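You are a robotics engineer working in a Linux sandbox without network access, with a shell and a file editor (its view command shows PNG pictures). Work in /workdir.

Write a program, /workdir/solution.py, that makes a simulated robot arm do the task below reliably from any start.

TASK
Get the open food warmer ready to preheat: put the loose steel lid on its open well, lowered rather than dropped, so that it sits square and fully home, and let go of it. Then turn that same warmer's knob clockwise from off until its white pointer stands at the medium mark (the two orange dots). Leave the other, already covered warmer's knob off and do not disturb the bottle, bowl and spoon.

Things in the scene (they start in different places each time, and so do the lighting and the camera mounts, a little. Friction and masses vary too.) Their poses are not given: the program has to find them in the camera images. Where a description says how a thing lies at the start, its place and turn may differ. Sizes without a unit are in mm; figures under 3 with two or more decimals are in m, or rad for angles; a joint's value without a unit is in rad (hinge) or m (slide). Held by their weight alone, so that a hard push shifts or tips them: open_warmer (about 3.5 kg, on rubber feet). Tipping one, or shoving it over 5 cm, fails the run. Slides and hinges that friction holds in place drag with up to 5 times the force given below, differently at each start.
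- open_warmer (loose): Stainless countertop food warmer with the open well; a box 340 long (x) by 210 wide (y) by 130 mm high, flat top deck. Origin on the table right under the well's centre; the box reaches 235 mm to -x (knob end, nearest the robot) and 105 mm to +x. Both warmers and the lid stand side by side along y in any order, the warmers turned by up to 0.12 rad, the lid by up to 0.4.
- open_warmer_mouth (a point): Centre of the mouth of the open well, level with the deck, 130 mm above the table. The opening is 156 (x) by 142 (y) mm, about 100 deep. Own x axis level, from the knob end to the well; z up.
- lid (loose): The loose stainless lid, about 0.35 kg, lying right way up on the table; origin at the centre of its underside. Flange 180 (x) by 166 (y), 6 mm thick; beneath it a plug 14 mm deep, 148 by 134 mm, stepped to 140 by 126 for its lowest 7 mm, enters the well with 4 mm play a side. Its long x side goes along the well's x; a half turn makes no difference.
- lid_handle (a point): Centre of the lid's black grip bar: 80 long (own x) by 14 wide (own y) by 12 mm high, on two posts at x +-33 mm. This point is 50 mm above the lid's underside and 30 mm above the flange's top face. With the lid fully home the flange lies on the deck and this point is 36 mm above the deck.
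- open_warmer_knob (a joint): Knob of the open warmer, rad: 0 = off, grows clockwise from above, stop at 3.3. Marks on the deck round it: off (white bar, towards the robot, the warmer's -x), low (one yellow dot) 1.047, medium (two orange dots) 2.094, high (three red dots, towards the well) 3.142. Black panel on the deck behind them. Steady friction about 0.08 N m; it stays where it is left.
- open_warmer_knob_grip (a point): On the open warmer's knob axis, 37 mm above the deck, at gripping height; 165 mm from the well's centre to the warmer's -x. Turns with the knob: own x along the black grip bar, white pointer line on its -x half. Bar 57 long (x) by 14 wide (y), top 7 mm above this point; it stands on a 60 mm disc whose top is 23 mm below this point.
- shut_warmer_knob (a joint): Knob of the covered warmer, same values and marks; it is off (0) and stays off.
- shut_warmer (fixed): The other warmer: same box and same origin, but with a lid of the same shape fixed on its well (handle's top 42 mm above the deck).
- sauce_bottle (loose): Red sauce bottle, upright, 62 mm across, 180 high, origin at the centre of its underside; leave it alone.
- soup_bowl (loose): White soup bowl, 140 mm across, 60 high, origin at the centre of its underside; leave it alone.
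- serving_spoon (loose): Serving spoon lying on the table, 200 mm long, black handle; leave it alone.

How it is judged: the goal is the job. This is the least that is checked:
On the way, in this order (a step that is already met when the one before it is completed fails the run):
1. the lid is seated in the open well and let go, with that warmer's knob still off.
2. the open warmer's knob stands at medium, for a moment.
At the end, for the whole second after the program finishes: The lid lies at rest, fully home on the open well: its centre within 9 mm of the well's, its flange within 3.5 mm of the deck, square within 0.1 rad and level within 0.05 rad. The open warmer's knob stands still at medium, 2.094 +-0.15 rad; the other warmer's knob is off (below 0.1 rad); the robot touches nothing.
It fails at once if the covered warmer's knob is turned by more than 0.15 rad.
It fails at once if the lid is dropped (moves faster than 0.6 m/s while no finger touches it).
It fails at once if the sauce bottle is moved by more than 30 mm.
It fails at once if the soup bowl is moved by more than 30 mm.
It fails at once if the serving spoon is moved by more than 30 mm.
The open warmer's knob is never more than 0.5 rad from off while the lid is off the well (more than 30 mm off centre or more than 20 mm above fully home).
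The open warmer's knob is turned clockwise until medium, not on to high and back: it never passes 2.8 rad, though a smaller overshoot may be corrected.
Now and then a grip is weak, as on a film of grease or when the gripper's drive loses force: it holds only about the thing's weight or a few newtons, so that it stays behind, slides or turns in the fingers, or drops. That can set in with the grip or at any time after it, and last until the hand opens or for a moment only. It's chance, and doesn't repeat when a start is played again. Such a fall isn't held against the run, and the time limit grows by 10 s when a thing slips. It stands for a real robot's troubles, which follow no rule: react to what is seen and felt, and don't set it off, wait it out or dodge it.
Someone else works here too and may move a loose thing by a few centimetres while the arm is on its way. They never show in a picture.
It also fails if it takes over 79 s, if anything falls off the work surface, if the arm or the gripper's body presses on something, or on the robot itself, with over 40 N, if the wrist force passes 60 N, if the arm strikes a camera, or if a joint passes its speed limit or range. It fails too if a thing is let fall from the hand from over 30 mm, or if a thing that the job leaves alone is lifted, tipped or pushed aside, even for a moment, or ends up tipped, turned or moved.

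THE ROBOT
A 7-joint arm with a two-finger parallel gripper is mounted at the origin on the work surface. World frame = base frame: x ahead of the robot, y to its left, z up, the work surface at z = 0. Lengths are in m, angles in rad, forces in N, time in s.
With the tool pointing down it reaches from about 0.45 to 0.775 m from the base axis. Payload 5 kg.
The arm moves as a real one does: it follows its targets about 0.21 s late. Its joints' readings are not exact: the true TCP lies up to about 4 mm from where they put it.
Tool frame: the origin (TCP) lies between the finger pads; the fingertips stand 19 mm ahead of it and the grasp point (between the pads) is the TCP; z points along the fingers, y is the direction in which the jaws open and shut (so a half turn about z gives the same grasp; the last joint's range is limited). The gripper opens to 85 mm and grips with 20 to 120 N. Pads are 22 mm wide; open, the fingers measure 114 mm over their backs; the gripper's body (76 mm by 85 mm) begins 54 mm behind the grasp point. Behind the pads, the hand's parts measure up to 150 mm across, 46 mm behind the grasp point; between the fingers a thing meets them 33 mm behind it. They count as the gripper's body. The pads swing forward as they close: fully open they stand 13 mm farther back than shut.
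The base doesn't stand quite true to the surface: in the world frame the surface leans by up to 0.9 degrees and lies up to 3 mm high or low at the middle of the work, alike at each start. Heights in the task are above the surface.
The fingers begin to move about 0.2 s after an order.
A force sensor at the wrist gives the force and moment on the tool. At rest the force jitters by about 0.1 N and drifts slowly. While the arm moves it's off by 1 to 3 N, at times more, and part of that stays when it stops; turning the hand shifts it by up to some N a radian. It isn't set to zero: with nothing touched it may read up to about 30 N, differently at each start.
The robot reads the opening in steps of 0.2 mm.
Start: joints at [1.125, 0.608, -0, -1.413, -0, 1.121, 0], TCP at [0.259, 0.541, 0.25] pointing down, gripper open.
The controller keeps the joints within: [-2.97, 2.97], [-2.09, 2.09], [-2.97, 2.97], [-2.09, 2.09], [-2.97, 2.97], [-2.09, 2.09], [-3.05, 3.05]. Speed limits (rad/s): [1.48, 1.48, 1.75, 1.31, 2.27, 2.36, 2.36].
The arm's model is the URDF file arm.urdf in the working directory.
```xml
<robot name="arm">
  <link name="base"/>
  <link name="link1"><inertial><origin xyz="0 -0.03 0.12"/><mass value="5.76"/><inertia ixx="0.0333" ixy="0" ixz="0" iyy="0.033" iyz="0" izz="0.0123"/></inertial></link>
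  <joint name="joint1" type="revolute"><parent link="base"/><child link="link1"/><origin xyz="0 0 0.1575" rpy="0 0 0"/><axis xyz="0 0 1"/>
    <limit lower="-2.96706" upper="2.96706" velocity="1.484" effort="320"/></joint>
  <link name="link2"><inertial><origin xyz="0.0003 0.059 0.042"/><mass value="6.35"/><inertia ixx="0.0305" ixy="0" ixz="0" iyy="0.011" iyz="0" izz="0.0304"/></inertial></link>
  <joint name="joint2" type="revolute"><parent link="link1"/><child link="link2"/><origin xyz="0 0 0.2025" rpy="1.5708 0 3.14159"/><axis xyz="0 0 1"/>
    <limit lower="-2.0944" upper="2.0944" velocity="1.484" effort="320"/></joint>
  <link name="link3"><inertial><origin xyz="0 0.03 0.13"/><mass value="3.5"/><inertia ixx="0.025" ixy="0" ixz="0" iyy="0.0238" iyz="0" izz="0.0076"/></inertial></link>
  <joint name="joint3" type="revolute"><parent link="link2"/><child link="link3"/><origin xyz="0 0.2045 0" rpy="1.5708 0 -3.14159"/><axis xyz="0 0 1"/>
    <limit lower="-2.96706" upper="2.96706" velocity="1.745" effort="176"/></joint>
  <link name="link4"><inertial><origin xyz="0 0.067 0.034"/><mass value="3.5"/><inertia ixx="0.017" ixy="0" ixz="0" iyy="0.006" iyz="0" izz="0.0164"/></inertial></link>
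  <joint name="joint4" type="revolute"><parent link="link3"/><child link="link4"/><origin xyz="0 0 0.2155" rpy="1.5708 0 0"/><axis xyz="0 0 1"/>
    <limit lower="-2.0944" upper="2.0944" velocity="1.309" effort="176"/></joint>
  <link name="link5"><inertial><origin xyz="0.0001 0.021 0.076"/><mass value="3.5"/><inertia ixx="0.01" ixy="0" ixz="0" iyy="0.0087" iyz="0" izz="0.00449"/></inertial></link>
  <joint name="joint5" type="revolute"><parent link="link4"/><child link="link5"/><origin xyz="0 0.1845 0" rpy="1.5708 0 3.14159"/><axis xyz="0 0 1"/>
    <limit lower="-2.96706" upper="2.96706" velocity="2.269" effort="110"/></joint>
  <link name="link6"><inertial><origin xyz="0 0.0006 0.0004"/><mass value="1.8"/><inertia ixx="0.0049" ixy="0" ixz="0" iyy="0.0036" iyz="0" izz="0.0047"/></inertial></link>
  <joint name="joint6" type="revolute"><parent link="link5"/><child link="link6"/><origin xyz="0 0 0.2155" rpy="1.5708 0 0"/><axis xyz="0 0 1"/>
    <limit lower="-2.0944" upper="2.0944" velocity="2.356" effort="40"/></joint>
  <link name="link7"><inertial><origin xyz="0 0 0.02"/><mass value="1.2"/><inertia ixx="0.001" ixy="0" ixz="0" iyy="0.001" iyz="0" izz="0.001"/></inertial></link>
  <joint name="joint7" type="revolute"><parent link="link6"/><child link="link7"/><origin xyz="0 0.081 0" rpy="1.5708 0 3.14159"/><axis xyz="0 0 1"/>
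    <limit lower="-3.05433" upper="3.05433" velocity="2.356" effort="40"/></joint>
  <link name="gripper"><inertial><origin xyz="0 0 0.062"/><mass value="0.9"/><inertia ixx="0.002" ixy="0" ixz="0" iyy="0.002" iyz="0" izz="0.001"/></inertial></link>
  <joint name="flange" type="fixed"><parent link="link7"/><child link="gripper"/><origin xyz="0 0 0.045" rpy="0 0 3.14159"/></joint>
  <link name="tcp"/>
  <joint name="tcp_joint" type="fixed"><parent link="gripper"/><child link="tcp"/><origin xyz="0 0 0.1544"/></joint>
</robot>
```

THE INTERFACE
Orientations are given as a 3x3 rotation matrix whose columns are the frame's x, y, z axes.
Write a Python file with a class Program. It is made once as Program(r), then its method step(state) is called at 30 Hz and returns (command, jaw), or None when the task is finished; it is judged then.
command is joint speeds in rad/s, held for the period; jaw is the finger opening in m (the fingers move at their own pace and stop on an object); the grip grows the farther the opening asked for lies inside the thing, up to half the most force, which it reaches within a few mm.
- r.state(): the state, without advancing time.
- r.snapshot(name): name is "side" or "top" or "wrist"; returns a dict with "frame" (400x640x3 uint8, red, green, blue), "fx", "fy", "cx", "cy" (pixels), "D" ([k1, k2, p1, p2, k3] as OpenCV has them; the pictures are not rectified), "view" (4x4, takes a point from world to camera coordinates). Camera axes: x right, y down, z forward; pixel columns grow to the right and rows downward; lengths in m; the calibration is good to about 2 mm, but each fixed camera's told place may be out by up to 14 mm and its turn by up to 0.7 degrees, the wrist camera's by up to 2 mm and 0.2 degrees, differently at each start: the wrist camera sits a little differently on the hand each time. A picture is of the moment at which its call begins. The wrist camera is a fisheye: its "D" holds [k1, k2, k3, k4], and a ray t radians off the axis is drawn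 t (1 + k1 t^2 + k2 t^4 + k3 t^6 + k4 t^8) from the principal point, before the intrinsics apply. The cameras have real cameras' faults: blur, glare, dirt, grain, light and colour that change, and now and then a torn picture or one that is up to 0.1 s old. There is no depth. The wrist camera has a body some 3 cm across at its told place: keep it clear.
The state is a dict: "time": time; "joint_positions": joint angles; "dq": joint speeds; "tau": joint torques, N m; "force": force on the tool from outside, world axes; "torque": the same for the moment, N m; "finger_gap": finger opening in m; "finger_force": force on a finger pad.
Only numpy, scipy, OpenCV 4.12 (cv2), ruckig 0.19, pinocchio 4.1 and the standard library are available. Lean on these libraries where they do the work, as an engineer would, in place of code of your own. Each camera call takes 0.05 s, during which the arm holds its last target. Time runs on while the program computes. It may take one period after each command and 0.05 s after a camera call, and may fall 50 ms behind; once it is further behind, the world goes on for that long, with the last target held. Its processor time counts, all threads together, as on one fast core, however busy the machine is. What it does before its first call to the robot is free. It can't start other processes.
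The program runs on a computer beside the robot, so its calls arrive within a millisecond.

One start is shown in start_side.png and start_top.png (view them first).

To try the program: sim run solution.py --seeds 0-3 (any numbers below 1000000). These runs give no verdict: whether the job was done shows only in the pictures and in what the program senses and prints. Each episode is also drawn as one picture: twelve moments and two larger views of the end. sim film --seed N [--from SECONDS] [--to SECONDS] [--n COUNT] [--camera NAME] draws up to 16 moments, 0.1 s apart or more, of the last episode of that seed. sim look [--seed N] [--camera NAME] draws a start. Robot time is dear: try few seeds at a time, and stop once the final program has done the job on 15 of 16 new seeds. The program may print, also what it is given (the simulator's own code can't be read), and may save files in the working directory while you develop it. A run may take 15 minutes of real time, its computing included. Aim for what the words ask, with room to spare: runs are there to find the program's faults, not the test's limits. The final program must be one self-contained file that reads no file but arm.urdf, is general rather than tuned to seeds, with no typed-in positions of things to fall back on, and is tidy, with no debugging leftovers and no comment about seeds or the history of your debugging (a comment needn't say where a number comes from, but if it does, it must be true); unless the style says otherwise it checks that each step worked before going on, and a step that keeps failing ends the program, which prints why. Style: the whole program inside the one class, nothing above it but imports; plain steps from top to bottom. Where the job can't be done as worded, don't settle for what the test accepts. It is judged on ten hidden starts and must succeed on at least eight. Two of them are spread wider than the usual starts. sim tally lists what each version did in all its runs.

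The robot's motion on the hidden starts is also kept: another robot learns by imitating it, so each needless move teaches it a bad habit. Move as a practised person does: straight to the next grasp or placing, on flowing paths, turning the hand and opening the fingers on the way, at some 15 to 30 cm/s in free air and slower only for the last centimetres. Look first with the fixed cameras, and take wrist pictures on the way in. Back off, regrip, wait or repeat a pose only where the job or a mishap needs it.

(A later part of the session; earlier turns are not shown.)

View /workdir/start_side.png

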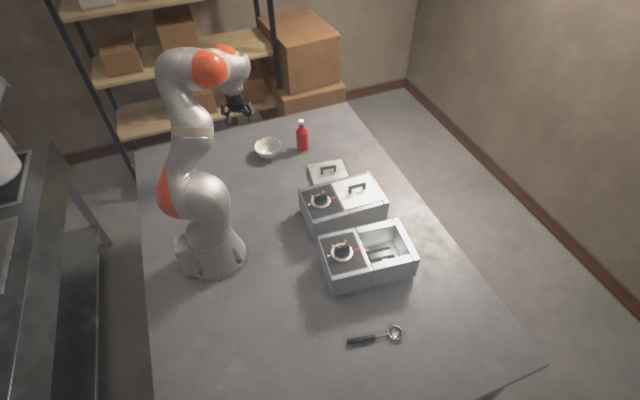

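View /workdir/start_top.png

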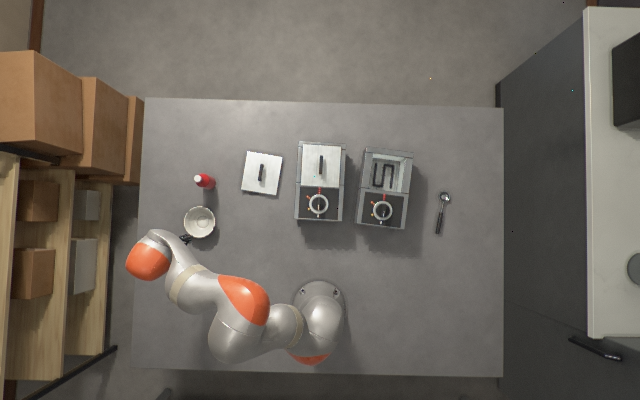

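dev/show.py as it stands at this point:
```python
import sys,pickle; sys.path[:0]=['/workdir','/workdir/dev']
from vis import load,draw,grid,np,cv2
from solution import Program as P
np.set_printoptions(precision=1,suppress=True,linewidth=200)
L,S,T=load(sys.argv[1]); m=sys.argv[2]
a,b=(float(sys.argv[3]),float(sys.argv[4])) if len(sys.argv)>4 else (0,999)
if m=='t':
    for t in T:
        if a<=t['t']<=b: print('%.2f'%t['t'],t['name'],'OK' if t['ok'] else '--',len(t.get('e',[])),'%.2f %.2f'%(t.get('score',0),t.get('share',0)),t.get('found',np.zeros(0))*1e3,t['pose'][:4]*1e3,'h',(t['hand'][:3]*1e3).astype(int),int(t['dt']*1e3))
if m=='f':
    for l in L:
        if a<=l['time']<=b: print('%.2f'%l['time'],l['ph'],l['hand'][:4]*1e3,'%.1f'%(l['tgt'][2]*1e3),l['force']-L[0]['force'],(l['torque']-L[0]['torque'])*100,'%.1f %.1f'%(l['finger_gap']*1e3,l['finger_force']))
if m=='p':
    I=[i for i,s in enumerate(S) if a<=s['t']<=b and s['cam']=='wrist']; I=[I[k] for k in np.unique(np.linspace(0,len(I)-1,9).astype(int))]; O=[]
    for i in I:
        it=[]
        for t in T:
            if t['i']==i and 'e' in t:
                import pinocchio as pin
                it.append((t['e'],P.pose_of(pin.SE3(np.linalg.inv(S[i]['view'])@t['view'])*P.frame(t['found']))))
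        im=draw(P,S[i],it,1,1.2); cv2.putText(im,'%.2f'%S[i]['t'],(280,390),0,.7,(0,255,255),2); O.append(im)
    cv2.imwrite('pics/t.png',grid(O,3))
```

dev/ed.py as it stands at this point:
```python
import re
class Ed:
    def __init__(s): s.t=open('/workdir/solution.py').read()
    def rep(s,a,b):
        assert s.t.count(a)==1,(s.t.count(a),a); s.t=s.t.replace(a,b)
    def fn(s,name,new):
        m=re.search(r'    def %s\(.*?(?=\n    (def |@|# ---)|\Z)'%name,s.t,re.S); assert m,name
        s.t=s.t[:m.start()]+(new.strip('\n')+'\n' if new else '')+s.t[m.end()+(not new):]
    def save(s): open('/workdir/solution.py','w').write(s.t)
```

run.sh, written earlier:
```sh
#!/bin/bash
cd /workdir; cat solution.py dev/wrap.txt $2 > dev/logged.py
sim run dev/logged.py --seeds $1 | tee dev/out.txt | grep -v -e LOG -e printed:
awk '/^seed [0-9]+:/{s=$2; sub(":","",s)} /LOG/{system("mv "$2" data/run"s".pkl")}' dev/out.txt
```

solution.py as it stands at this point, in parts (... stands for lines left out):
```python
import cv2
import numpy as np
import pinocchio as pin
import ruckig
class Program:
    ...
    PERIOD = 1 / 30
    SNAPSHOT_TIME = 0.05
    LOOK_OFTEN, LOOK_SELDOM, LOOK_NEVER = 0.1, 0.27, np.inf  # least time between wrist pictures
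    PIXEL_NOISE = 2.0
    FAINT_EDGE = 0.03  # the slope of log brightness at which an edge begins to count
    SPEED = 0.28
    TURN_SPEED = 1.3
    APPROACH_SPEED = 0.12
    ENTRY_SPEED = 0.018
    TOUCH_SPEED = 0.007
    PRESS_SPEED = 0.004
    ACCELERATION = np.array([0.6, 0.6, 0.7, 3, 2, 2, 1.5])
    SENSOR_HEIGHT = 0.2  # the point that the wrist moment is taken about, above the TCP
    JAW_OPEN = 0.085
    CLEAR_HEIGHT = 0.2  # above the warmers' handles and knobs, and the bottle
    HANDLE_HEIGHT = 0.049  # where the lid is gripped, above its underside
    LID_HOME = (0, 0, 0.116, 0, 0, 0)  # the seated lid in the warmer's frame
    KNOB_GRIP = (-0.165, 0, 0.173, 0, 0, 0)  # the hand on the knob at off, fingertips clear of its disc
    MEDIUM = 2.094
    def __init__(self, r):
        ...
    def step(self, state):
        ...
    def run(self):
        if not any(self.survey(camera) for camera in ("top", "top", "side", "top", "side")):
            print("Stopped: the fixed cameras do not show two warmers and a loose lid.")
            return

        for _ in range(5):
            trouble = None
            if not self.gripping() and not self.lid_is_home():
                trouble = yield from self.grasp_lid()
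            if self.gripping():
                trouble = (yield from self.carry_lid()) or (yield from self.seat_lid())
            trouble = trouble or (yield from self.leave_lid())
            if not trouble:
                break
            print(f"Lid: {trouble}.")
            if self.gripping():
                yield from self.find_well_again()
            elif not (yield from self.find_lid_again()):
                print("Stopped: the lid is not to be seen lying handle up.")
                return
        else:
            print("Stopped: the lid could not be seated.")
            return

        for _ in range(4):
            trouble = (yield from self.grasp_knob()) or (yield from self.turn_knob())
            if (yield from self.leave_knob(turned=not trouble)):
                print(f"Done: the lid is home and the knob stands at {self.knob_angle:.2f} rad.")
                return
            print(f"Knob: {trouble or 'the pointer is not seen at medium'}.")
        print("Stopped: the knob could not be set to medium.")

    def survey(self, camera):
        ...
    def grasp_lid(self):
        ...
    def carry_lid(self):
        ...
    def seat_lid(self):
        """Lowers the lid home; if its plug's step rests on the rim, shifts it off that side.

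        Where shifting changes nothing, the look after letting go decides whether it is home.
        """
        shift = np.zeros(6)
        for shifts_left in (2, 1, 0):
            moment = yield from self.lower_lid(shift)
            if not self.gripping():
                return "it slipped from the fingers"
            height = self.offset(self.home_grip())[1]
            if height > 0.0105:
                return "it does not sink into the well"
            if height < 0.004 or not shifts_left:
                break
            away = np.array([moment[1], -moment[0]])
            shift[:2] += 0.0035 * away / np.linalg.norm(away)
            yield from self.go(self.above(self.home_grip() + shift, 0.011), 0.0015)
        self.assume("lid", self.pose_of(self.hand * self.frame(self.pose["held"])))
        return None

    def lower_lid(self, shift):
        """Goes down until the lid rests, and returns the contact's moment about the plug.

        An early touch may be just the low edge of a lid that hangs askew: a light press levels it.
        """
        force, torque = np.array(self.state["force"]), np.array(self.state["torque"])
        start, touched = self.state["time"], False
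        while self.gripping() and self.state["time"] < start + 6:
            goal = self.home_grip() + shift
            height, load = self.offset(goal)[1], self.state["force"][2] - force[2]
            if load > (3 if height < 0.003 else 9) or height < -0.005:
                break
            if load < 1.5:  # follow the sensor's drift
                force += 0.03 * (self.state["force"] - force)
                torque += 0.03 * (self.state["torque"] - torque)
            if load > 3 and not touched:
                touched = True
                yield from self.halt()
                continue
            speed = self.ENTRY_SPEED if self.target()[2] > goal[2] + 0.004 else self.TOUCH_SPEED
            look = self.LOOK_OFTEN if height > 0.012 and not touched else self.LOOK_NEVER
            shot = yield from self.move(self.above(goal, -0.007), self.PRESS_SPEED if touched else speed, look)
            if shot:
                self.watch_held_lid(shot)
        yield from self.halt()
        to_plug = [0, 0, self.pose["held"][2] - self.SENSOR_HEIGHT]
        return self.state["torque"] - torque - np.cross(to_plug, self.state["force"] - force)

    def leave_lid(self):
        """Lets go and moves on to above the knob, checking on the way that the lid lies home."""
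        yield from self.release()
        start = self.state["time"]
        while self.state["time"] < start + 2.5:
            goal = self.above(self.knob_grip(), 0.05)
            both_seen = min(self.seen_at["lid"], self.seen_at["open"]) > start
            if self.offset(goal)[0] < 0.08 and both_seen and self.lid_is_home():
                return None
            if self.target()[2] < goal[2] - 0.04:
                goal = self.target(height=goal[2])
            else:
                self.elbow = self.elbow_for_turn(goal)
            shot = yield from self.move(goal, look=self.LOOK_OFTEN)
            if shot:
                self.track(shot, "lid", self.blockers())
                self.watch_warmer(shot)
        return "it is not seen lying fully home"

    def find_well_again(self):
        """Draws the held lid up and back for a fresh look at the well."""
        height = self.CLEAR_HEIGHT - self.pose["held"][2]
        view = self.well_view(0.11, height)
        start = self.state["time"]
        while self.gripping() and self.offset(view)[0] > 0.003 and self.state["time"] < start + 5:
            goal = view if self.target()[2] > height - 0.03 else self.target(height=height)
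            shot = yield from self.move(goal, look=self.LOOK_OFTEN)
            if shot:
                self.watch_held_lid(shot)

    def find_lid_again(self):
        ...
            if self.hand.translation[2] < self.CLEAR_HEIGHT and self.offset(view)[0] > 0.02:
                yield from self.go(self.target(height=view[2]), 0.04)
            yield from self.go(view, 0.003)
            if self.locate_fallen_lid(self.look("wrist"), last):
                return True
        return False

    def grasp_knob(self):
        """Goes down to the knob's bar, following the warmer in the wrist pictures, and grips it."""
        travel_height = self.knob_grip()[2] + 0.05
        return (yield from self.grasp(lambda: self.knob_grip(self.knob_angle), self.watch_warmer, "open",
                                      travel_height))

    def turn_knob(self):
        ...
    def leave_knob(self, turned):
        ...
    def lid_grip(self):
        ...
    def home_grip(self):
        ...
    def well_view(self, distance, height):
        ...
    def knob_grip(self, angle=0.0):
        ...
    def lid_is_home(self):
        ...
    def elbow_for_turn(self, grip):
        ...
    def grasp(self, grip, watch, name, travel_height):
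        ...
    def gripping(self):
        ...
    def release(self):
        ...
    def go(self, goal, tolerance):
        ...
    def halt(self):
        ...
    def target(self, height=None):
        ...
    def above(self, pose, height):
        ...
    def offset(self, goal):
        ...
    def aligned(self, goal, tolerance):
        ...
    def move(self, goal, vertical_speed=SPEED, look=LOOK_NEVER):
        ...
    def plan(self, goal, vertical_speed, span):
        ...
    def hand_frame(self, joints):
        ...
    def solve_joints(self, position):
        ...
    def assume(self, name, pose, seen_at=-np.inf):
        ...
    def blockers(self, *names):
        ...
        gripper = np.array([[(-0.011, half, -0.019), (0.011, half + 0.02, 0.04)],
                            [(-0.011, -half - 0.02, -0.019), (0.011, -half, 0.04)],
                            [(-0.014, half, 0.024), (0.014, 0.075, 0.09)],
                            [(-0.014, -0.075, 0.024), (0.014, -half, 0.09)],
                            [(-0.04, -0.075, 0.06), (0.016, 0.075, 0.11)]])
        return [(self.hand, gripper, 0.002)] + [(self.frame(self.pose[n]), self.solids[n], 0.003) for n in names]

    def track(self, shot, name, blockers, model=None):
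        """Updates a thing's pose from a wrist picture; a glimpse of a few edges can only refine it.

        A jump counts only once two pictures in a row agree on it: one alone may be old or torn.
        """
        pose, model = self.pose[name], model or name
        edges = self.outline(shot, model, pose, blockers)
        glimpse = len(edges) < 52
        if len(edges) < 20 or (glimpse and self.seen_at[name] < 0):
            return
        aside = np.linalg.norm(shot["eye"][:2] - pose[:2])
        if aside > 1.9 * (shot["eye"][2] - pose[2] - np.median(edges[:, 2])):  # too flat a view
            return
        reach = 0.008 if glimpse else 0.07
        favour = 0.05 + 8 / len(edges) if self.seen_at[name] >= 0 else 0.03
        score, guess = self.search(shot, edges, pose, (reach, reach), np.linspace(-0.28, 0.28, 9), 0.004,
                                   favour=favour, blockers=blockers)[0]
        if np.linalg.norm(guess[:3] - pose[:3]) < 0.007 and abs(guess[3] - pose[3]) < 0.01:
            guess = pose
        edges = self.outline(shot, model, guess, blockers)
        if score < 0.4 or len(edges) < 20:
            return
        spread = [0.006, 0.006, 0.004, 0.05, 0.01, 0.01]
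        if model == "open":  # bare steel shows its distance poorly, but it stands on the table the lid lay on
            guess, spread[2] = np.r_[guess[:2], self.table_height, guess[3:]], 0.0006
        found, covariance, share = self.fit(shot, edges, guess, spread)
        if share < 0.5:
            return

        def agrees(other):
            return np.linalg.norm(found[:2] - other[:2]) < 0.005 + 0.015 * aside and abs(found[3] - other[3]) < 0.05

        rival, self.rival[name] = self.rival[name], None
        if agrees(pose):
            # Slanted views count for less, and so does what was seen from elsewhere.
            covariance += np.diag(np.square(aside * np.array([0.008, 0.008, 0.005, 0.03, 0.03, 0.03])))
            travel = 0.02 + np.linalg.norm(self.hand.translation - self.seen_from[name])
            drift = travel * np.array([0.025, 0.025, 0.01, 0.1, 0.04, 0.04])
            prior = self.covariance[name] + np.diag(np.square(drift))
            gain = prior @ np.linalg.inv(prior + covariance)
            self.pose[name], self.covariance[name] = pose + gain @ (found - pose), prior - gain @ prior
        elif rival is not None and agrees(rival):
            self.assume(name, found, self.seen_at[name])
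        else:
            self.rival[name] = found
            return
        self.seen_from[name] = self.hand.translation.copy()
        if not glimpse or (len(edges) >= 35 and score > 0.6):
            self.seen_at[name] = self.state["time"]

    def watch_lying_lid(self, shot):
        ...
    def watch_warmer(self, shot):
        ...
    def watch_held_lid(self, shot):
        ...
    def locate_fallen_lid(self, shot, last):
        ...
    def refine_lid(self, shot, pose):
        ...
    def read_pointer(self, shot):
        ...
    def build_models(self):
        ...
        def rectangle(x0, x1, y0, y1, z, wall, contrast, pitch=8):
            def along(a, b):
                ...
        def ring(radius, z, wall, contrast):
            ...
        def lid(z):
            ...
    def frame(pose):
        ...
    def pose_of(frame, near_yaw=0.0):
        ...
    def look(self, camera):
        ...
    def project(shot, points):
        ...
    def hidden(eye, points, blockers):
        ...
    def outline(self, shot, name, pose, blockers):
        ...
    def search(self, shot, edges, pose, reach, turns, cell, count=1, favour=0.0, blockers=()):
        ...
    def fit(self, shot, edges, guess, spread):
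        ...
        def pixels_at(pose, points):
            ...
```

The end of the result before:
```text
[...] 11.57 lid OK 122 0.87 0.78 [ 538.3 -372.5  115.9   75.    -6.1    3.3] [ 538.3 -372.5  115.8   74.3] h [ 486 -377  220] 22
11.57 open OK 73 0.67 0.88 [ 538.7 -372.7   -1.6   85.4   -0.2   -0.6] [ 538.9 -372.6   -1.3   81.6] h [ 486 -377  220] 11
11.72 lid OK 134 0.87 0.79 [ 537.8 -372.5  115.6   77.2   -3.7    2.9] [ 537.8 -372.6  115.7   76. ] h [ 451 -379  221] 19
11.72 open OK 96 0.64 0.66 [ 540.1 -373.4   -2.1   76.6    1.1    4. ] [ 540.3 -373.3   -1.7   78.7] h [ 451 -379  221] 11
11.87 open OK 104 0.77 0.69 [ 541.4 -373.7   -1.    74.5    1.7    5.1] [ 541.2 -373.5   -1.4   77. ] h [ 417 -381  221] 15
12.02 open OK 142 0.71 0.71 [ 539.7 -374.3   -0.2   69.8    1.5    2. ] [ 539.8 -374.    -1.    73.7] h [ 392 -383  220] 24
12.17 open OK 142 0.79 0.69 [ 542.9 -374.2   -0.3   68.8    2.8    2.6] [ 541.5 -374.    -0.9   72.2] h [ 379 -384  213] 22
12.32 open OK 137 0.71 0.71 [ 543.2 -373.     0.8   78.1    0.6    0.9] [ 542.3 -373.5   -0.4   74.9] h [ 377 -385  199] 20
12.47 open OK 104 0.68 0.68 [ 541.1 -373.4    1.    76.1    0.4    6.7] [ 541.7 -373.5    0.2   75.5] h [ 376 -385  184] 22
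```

```bash
cd /workdir; sed -i 's/if height < 0.004 or not/if height < 0.0043 or not/; s/if height > 0.0105:/if height > 0.011:/; s/> goal\[2\] + 0.004 else/> goal[2] + 0.005 else/' solution.py; md5sum solution.py; sim run solution.py --seeds 200-207 | grep -v -e printed: -e drawn
```

```text
9404d33d6647b11ed28cac072834624c  solution.py
seed 200: ran (16.71 s, 0.16 s of it while the program computed)
  peaks (forces smoothed over 0.04 s; joint_speed as a share of its limit): {'wrist_N': 14.8, 'joint_speed': 0.55}
    Done: the lid is home and the knob stands at 2.05 rad.
seed 201: ran (16.67 s, 0.17 s of it while the program computed)
  peaks (forces smoothed over 0.04 s; joint_speed as a share of its limit): {'wrist_N': 14.46, 'joint_speed': 0.56}
    Done: the lid is home and the knob stands at 2.05 rad.
seed 202: ran (16.47 s, 0.15 s of it while the program computed)
  peaks (forces smoothed over 0.04 s; joint_speed as a share of its limit): {'wrist_N': 12.57, 'joint_speed': 0.55}
    Done: the lid is home and the knob stands at 2.09 rad.
seed 203: ran (18.32 s, 0.15 s of it while the program computed)
  peaks (forces smoothed over 0.04 s; joint_speed as a share of its limit): {'wrist_N': 11.0, 'joint_speed': 0.65}; upsets: ['lid was moved 23 mm at 2.4 s']
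    Done: the lid is home and the knob stands at 2.11 rad.
seed 204: ran (19.7 s, 0.17 s of it while the program computed)
  peaks (forces smoothed over 0.04 s; joint_speed as a share of its limit): {'wrist_N': 17.18, 'joint_speed': 0.58}
    Done: the lid is home and the knob stands at 2.04 rad.
seed 205: ran (18.38 s, 0.17 s of it while the program computed)
  peaks (forces smoothed over 0.04 s; joint_speed as a share of its limit): {'wrist_N': 18.57, 'joint_speed': 0.56}; upsets: ['lid was moved 21 mm at 3.4 s']
    Done: the lid is home and the knob stands at 2.12 rad.
seed 206: ran (17.86 s, 0.14 s of it while the program computed)
  peaks (forces smoothed over 0.04 s; joint_speed as a share of its limit): {'wrist_N': 11.57, 'joint_speed': 0.56}; upsets: ['lid was moved 22 mm at 4.1 s']
    Done: the lid is home and the knob stands at 2.09 rad.
seed 207: ran (27.47 s, 1.37 s of it while the program computed)
  peaks (forces smoothed over 0.04 s; joint_speed as a share of its limit): {'wrist_N': 20.38, 'joint_speed': 0.62}; upsets: ['lid was moved 16 mm at 1.5 s']
    Lid: it is not seen lying fully home.
    Done: the lid is home and the knob stands at 2.04 rad.
8 run
```

View /workdir/pics/film_50_207.png

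```bash
cd /workdir; cat > dev/err.txt <<'E'
    def tamper(s,o): return None if s.phase() in ('find_lid_again','turn_knob') else o
E
dev/run.sh 207 dev/err.txt; python3 dev/show.py 207 t 7 20; python3 dev/show.py 207 p 9 20
```

View /workdir/pics/t.png

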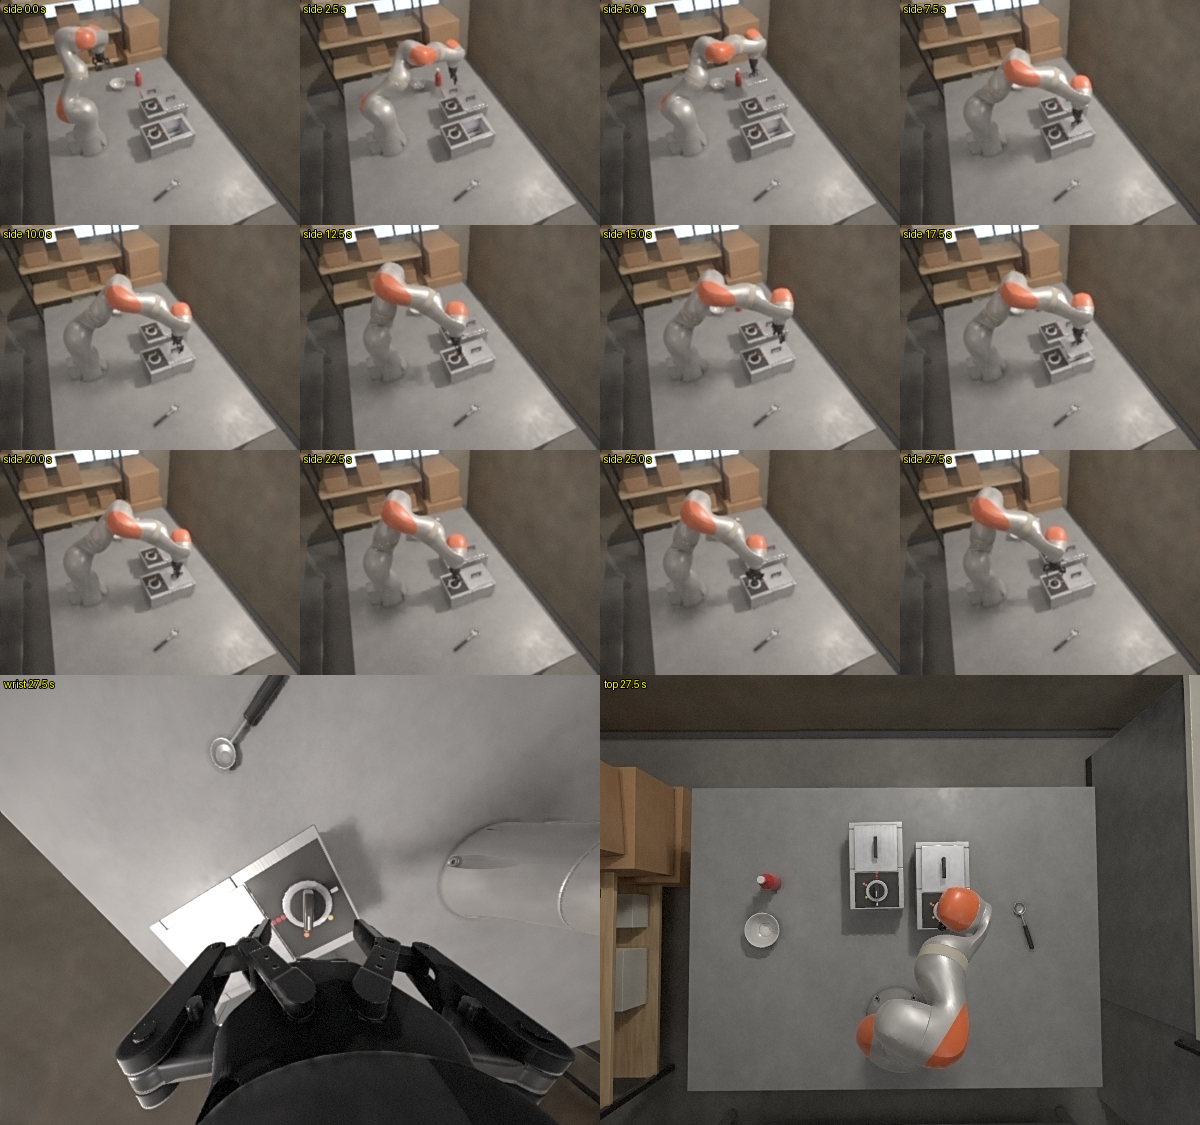

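```text
seed 207: ran (13.52 s, 0.13 s of it while the program computed)
  peaks (forces smoothed over 0.04 s; joint_speed as a share of its limit): {'wrist_N': 11.12, 'joint_speed': 0.54}; upsets: ['lid was moved 16 mm at 1.6 s']
    0.0 grasp_lid; 3.8 carry_lid; 7.3 seat_lid; halt h=-1.0 held [ -0.1   2.1 -50.3   0.7  -0.    0. ]; 9.4 leave_lid; Lid: it is not seen lying fully home.
    12.2 find_lid_again; 
seed 207 drawn, picture: /workdir/pics/film_51_207.png
1 run
7.03 open -- 0 0.00 0.00 [] [ 594.5 -189.5   -0.7    4.3] h [ 597 -183  234] 0
7.18 open OK 21 0.92 1.00 [ 596.  -189.5   -0.7    3.1   -4.7    5.8] [ 595.9 -189.5   -0.7    3.2] h [ 595 -189  213] 11
7.33 open OK 23 0.91 1.00 [ 596.  -189.8   -0.8    2.3   -4.6    6.1] [ 596.  -189.8   -0.7    2.7] h [ 594 -190  196] 11
7.48 open OK 35 0.91 1.00 [ 596.1 -189.6   -0.7    1.2   -4.9    6.5] [ 596.1 -189.6   -0.7    2. ] h [ 595 -190  188] 7
7.63 open OK 35 0.92 1.00 [ 596.1 -189.5   -0.8    1.5   -4.8    6.5] [ 596.1 -189.6   -0.7    1.8] h [ 596 -191  185] 11
7.78 open OK 47 0.79 0.98 [ 596.  -189.4   -0.7    2.    -4.8    7.4] [ 596.1 -189.5   -0.7    1.9] h [ 596 -191  182] 8
7.93 open OK 47 0.78 0.96 [ 596.1 -189.4   -0.7    1.9   -4.8    7.3] [ 596.1 -189.5   -0.7    1.9] h [ 597 -190  180] 15
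8.08 open OK 45 0.78 0.93 [ 596.  -189.5   -0.7    1.8   -4.9    7.7] [ 596.1 -189.5   -0.7    1.8] h [ 597 -190  177] 12
9.73 lid -- 91 0.62 0.75 [ 610.2 -189.   114.1    2.3   -5.9    8.9] [ 596.8 -188.9  114.2    1.9] h [ 597 -190  164] 15
9.73 open OK 45 0.81 1.00 [ 596.3 -188.6   -2.2    1.9   -4.9    8.4] [ 596.1 -188.9   -1.1    2.2] h [ 597 -190  164] 7
9.88 lid OK 92 0.72 0.72 [ 610.2 -189.   114.1    2.5   -6.     9. ] [ 610.2 -189.   114.1    2.5] h [ 597 -190  164] 16
9.88 open OK 45 0.80 1.00 [ 596.2 -188.5   -2.2    2.1   -4.6    9.3] [ 596.1 -188.7   -1.4    2.2] h [ 597 -190  164] 8
10.03 lid OK 92 0.70 0.72 [ 610.3 -189.   114.     2.6   -6.1   10.5] [ 610.3 -189.   114.     2.6] h [ 597 -190  170] 15
10.03 open OK 45 0.79 1.00 [ 596.3 -188.5   -2.     2.6   -4.5    8.9] [ 596.2 -188.6   -1.6    2.5] h [ 597 -190  170] 7
10.18 lid OK 96 0.65 0.68 [ 610.4 -188.9  114.     2.4   -6.1   10.4] [ 610.4 -188.9  114.     2.5] h [ 597 -190  186] 16
10.18 open OK 46 0.83 0.98 [ 596.3 -188.5   -2.1    2.5   -4.4    8.4] [ 596.2 -188.5   -1.7    2.5] h [ 597 -190  186] 11
10.33 lid OK 115 0.62 0.59 [ 610.1 -189.   113.5    2.6   -5.4   11.3] [ 610.1 -189.   113.8    2.5] h [ 592 -190  206] 15
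10.33 open OK 47 0.85 0.98 [ 596.  -188.6   -2.5    2.6   -4.3    8.6] [ 596.  -188.6   -1.9    2.6] h [ 592 -190  206] 11
10.48 lid -- 116 0.73 0.69 [ 595.9 -188.3  116.1    6.2   -1.5   12.8] [ 610.1 -189.   113.8    2.5] h [ 577 -190  217] 16
10.48 open OK 53 0.88 0.96 [ 596.1 -188.7   -2.8    3.4   -3.8   10. ] [ 596.1 -188.7   -2.2    3. ] h [ 577 -190  217] 15
10.63 lid OK 124 0.61 0.64 [ 610.2 -189.3  112.9    0.3   -4.7   13.1] [ 610.  -189.3  113.4    1.2] h [ 553 -190  221] 20
10.63 open OK 68 0.88 0.91 [ 596.2 -188.8   -2.5    4.3   -2.7   13.2] [ 596.4 -188.9   -2.3    3.7] h [ 553 -190  221] 15
10.78 lid OK 134 0.55 0.68 [ 609.9 -189.5  112.7    0.5   -4.3   13.8] [ 609.7 -189.4  113.     0.7] h [ 522 -189  222] 19
10.78 open OK 89 0.88 0.91 [ 596.4 -188.8   -2.3    7.1   -0.6   13.8] [ 596.6 -189.1   -2.3    6.5] h [ 522 -189  222] 16
10.93 lid -- 124 0.73 0.68 [ 594.8 -189.   114.2    2.1   -2.8   11.5] [ 609.7 -189.4  113.     0.7] h [ 490 -189  222] 20
10.93 open OK 98 0.84 0.85 [ 596.1 -189.    -2.6    8.6   -0.9   15.1] [ 596.4 -189.2   -2.4    8.4] h [ 490 -189  222] 15
11.08 lid OK 101 0.74 0.63 [ 596.  -187.1  118.3   -3.6   -0.1   13.2] [ 596.  -187.1  118.3   -3.6] h [ 461 -189  222] 20
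11.08 open OK 117 0.83 0.78 [ 596.  -189.1   -2.5    9.5   -1.3   16.9] [ 596.3 -189.2   -2.4    9.4] h [ 461 -189  222] 19
11.23 lid OK 87 0.63 0.80 [ 596.7 -187.5  118.9   -3.6    8.5   14.3] [ 596.7 -187.6  118.8   -3.9] h [ 443 -189  222] 15
11.23 open OK 143 0.85 0.82 [ 598.6 -189.2   -2.7    8.6   -2.2   13.6] [ 597.9 -189.2   -2.5    9.1] h [ 443 -189  222] 16
11.38 lid OK 81 0.69 0.77 [ 597.1 -187.7  118.8   -1.3   13.1   14.5] [ 596.9 -187.7  118.8   -2.6] h [ 436 -189  222] 16
11.38 open OK 143 0.80 0.80 [ 598.2 -189.3   -2.6    8.7   -2.1   13.3] [ 598.1 -189.3   -2.5    8.9] h [ 436 -189  222] 24
11.53 lid OK 80 0.68 0.79 [ 597.3 -187.6  118.7   -1.6   15.2   15. ] [ 597.1 -187.7  118.8   -2.3] h [ 435 -190  222] 16
11.53 open OK 142 0.87 0.81 [ 598.  -189.4   -2.6    8.6   -2.2   13.6] [ 598.1 -189.3   -2.5    8.8] h [ 435 -190  222] 15
11.68 lid OK 80 0.69 0.79 [ 597.1 -187.6  118.7   -1.    16.4   15.2] [ 597.1 -187.7  118.7   -1.9] h [ 435 -190  222] 19
11.68 open OK 142 0.87 0.80 [ 597.9 -189.3   -2.7    8.4   -2.2   13.6] [ 598.  -189.3   -2.6    8.7] h [ 435 -190  222] 15
11.83 lid OK 80 0.68 0.80 [ 597.1 -187.5  118.7   -1.1   17.3   15.5] [ 597.1 -187.6  118.7   -1.7] h [ 435 -190  222] 16
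11.83 open OK 141 0.87 0.79 [ 598.  -189.3   -2.7    8.3   -2.4   13.9] [ 598.  -189.3   -2.6    8.5] h [ 435 -190  222] 24
11.98 lid OK 80 0.70 0.81 [ 597.1 -187.5  118.7   -1.2   18.2   15.7] [ 597.1 -187.6  118.7   -1.6] h [ 435 -190  222] 16
11.98 open OK 141 0.87 0.79 [ 598.  -189.3   -2.7    8.2   -2.5   14.2] [ 598.  -189.3   -2.6    8.4] h [ 435 -190  222] 24
12.13 lid OK 80 0.71 0.81 [ 597.1 -187.5  118.7   -1.2   18.8   16. ] [ 597.1 -187.6  118.7   -1.5] h [ 435 -190  222] 12
12.13 open OK 141 0.88 0.81 [ 598.  -189.3   -2.7    8.3   -2.5   14.4] [ 598.  -189.3   -2.6    8.3] h [ 435 -190  222] 20
```

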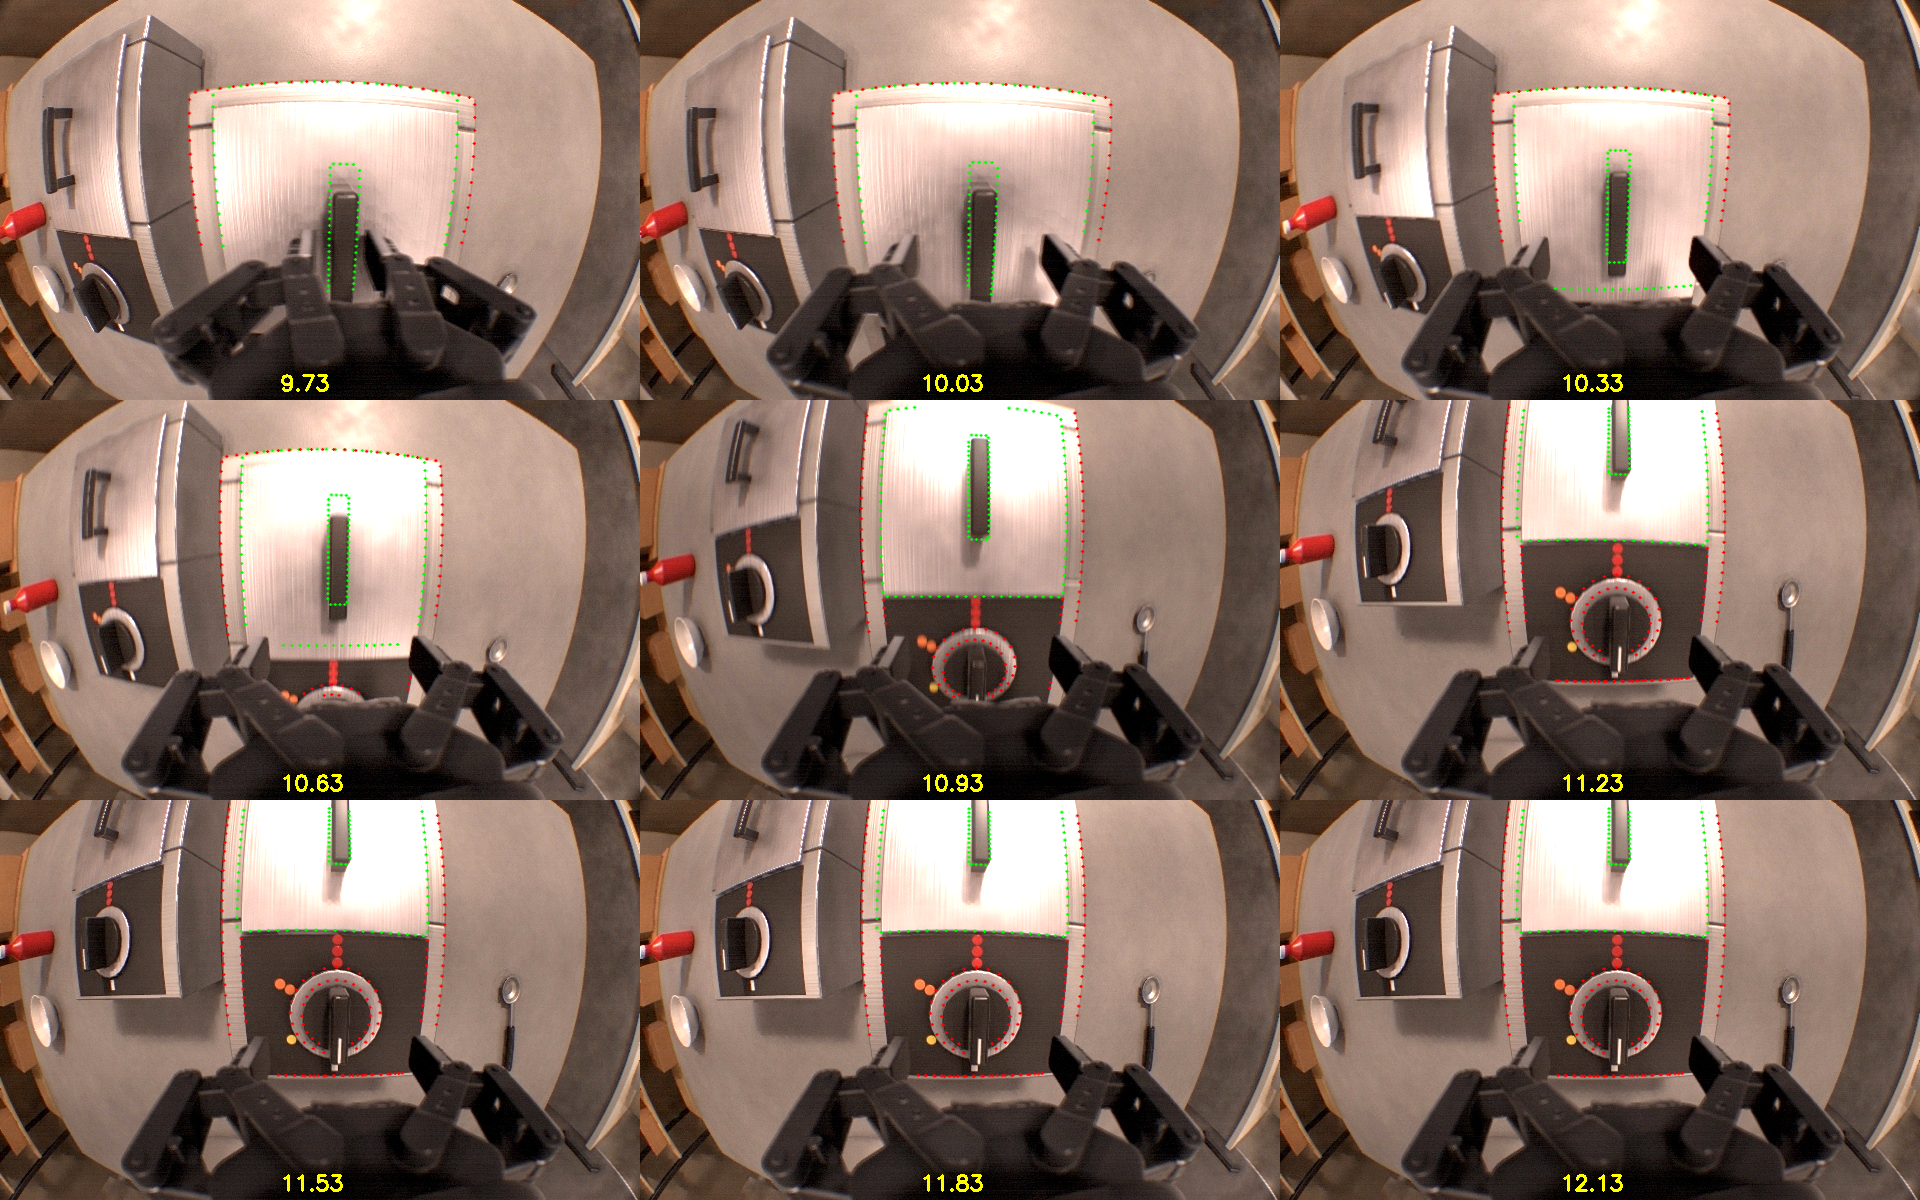

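```bash
cd /workdir; cat > dev/e9.py <<'E'
from ed import Ed
e=Ed()
e.rep('''        start = self.state["time"]
        while self.state["time"] < start + 2.5:
            goal = self.above(self.knob_grip(), 0.05)
            both_seen = min(self.seen_at["lid"], self.seen_at["open"]) > start
            if self.offset(goal)[0] < 0.08 and both_seen and self.lid_is_home():
''','''        start, home = self.state["time"], False
        while self.state["time"] < start + 2.5:
            goal = self.above(self.knob_grip(), 0.05)
            both_seen = min(self.seen_at["lid"], self.seen_at["open"]) > start + 0.5
            home = home or (both_seen and self.lid_is_home())
            if home and self.offset(goal)[0] < 0.08:
''')
e.rep('''self.track(shot, "lid", self.blockers())''','''self.track(shot, "lid", self.blockers(), may_jump=False)''')
e.rep("model=None):","model=None, may_jump=True):")
e.rep("reach = 0.008 if glimpse else 0.07","reach = 0.07 if may_jump and not glimpse else 0.008")
e.rep('''        self.assume("lid", self.pose_of(self.hand * self.frame(self.pose["held"])))''','''        self.assume("lid", self.pose_of(self.hand * self.frame(self.pose["held"])), self.state["time"])''')
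e.save()
E
python3 dev/e9.py
cat > dev/err.txt <<'E'
    bias=np.array([0,-.0058,0,0,0,0])
    def home_grip(s): return super().home_grip()+s.bias
    def seat_lid(s):
        if not s.bias.any(): return (yield from super().seat_lid())
        yield from s.lower_lid(np.zeros(6)); s.bias=s.bias*0
        s.assume("lid", s.pose_of(s.hand * s.frame(s.pose["held"])), s.state["time"]); print('LEFT ON STEP')
    def tamper(s,o): return None if s.phase()=='grasp_knob' else o
E
dev/run.sh 207 dev/err.txt; python3 dev/show.py 207 t 9 11.5 | cut -c1-130
```

```text
seed 207: ran (22.07 s, 1.37 s of it while the program computed)
  peaks (forces smoothed over 0.04 s; joint_speed as a share of its limit): {'wrist_N': 6.41, 'joint_speed': 0.62}; upsets: ['lid was moved 16 mm at 1.6 s']
    0.0 grasp_lid; 3.7 carry_lid; 7.4 seat_lid; halt h=6.2 held [ -0.1   2.1 -50.5   0.1  -0.    0. ]; halt h=5.0 held [ -0.1   2.1 -50.5   0.1  -0.    0. ]; LEFT ON STEP
    9.1 leave_lid; Lid: it is not seen lying fully home.
    11.9 find_lid_again; 13.2 grasp_lid; 16.4 carry_lid; 17.8 seat_lid; halt h=2.4 held [ -0.    2.2 -48.4   1.9  -0.   -0. ]; 19.3 leave_lid; home err [-0.9 -1.  -0.1 -0.5 -3.6  0.4]; 20.8 grasp_knob; 
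seed 207 drawn, picture: /workdir/pics/film_52_207.png
1 run
9.46 lid OK 82 0.50 0.60 [ 596.8 -195.2  120.6    5.7  -16.5    3.3] [ 596.8 -195.   120.5    5.1] h [ 597 -196  170] 12
9.46 open OK 45 0.91 1.00 [ 596.3 -189.3   -0.9    1.6   -5.     6.4] [ 596.3 -189.4   -0.6    1.5] h [ 597 -196  170] 12
9.61 lid OK 82 0.61 0.65 [ 596.8 -195.6  120.5    5.2  -23.1    3.2] [ 596.7 -195.2  120.7    4.9] h [ 597 -196  171] 11
9.61 open OK 45 0.92 0.98 [ 596.2 -189.2   -0.9    1.7   -5.     7.1] [ 596.3 -189.3   -0.7    1.6] h [ 597 -196  171] 7
9.76 lid OK 84 0.63 0.69 [ 597.1 -195.9  119.     4.3  -29.9    2.2] [ 596.9 -195.5  120.     4.5] h [ 597 -196  176] 12
9.76 open OK 45 0.90 0.91 [ 596.3 -189.    -1.     2.6   -4.7    6.6] [ 596.3 -189.2   -0.8    2. ] h [ 597 -196  176] 11
9.91 lid OK 88 0.66 0.73 [ 597.1 -195.9  118.4    1.7  -33.2    2.2] [ 596.9 -195.6  119.4    2.7] h [ 596 -196  192] 19
9.91 open OK 45 0.90 0.93 [ 596.6 -188.3   -2.1    2.6   -4.8    6. ] [ 596.3 -188.8   -1.     2.7] h [ 596 -196  192] 11
10.06 lid OK 95 0.70 0.86 [ 597.3 -196.   117.4   -0.8  -35.1    1.9] [ 597.1 -195.7  118.7    0.7] h [ 590 -195  210] 16
10.06 open OK 48 0.91 1.00 [ 596.3 -188.4   -2.5    2.3   -4.7    6.4] [ 596.1 -188.6   -1.4    2.9] h [ 590 -195  210] 11
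10.21 lid OK 116 0.73 0.60 [ 596.  -195.9  119.6   -0.7  -33.7    6. ] [ 596.4 -195.8  119.2   -0.2] h [ 572 -194  219] 16
10.21 open OK 54 0.85 0.94 [ 596.9 -188.7   -2.9    2.5   -4.5    8.3] [ 596.6 -188.7   -1.9    2.9] h [ 572 -194  219] 15
10.36 lid OK 120 0.69 0.78 [ 593.8 -196.4  117.5   -4.6  -39.6    6.8] [ 594.3 -196.2  118.5   -2.3] h [ 546 -193  222] 16
10.36 open OK 76 0.80 0.83 [ 596.6 -189.7   -0.9    5.9   -2.3   10.6] [ 596.8 -189.7   -1.4    5.6] h [ 546 -193  222] 16
10.51 lid OK 131 0.74 0.68 [ 593.6 -196.7  117.2   -5.1  -40.3    5.5] [ 593.9 -196.6  117.9   -3.7] h [ 515 -192  222] 20
10.51 open OK 92 0.84 0.91 [ 597.  -189.1   -2.1    8.    -0.9   13.8] [ 597.2 -189.4   -1.7    7.5] h [ 515 -192  222] 16
10.66 lid OK 113 0.81 0.84 [ 593.9 -197.   117.1   -5.7  -42.9    6.2] [ 594.  -196.9  117.6   -5. ] h [ 483 -192  222] 18
10.66 open OK 103 0.85 0.83 [ 596.7 -189.1   -2.8    9.2   -1.2   16.1] [ 597.2 -189.2   -2.2    9.1] h [ 483 -192  222] 15
10.81 lid OK 99 0.86 0.81 [ 594.9 -197.4  117.    -6.5  -42.6    6.3] [ 594.7 -197.2  117.4   -5.5] h [ 456 -191  223] 16
10.81 open OK 142 0.76 0.78 [ 599.6 -189.1   -2.8    9.3   -1.8   12.3] [ 599.1 -189.2   -2.5    9.6] h [ 456 -191  223] 20
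10.96 lid OK 87 0.87 0.77 [ 593.4 -197.3  117.2    3.3  -42.3    6.5] [ 593.9 -197.3  117.4   -2.1] h [ 440 -190  222] 11
10.96 open OK 143 0.86 0.81 [ 598.7 -189.2   -2.7    9.2   -2.    14.1] [ 598.9 -189.2   -2.5    9.4] h [ 440 -190  222] 20
11.11 lid OK 85 0.85 0.85 [ 593.8 -197.5  116.9    2.7  -43.8    5.5] [ 593.8 -197.4  117.3   -0.4] h [ 436 -190  222] 11
11.11 open OK 142 0.87 0.79 [ 598.2 -189.3   -2.6    8.8   -2.5   14.2] [ 598.6 -189.2   -2.5    9.2] h [ 436 -190  222] 19
11.26 lid OK 85 0.84 0.85 [ 593.8 -197.4  117.     2.6  -44.9    5.8] [ 593.8 -197.4  117.2    0.6] h [ 436 -190  222] 12
11.26 open OK 143 0.87 0.78 [ 598.  -189.2   -2.7    8.7   -2.4   14.6] [ 598.4 -189.2   -2.5    9. ] h [ 436 -190  222] 20
11.41 lid OK 85 0.84 0.87 [ 593.8 -197.4  116.9    2.2  -45.4    5.9] [ 593.8 -197.4  117.2    1.1] h [ 436 -190  222] 16
11.41 open OK 143 0.86 0.81 [ 598.  -189.2   -2.7    8.9   -2.3   14.1] [ 598.2 -189.2   -2.5    9. ] h [ 436 -190  222] 24
```

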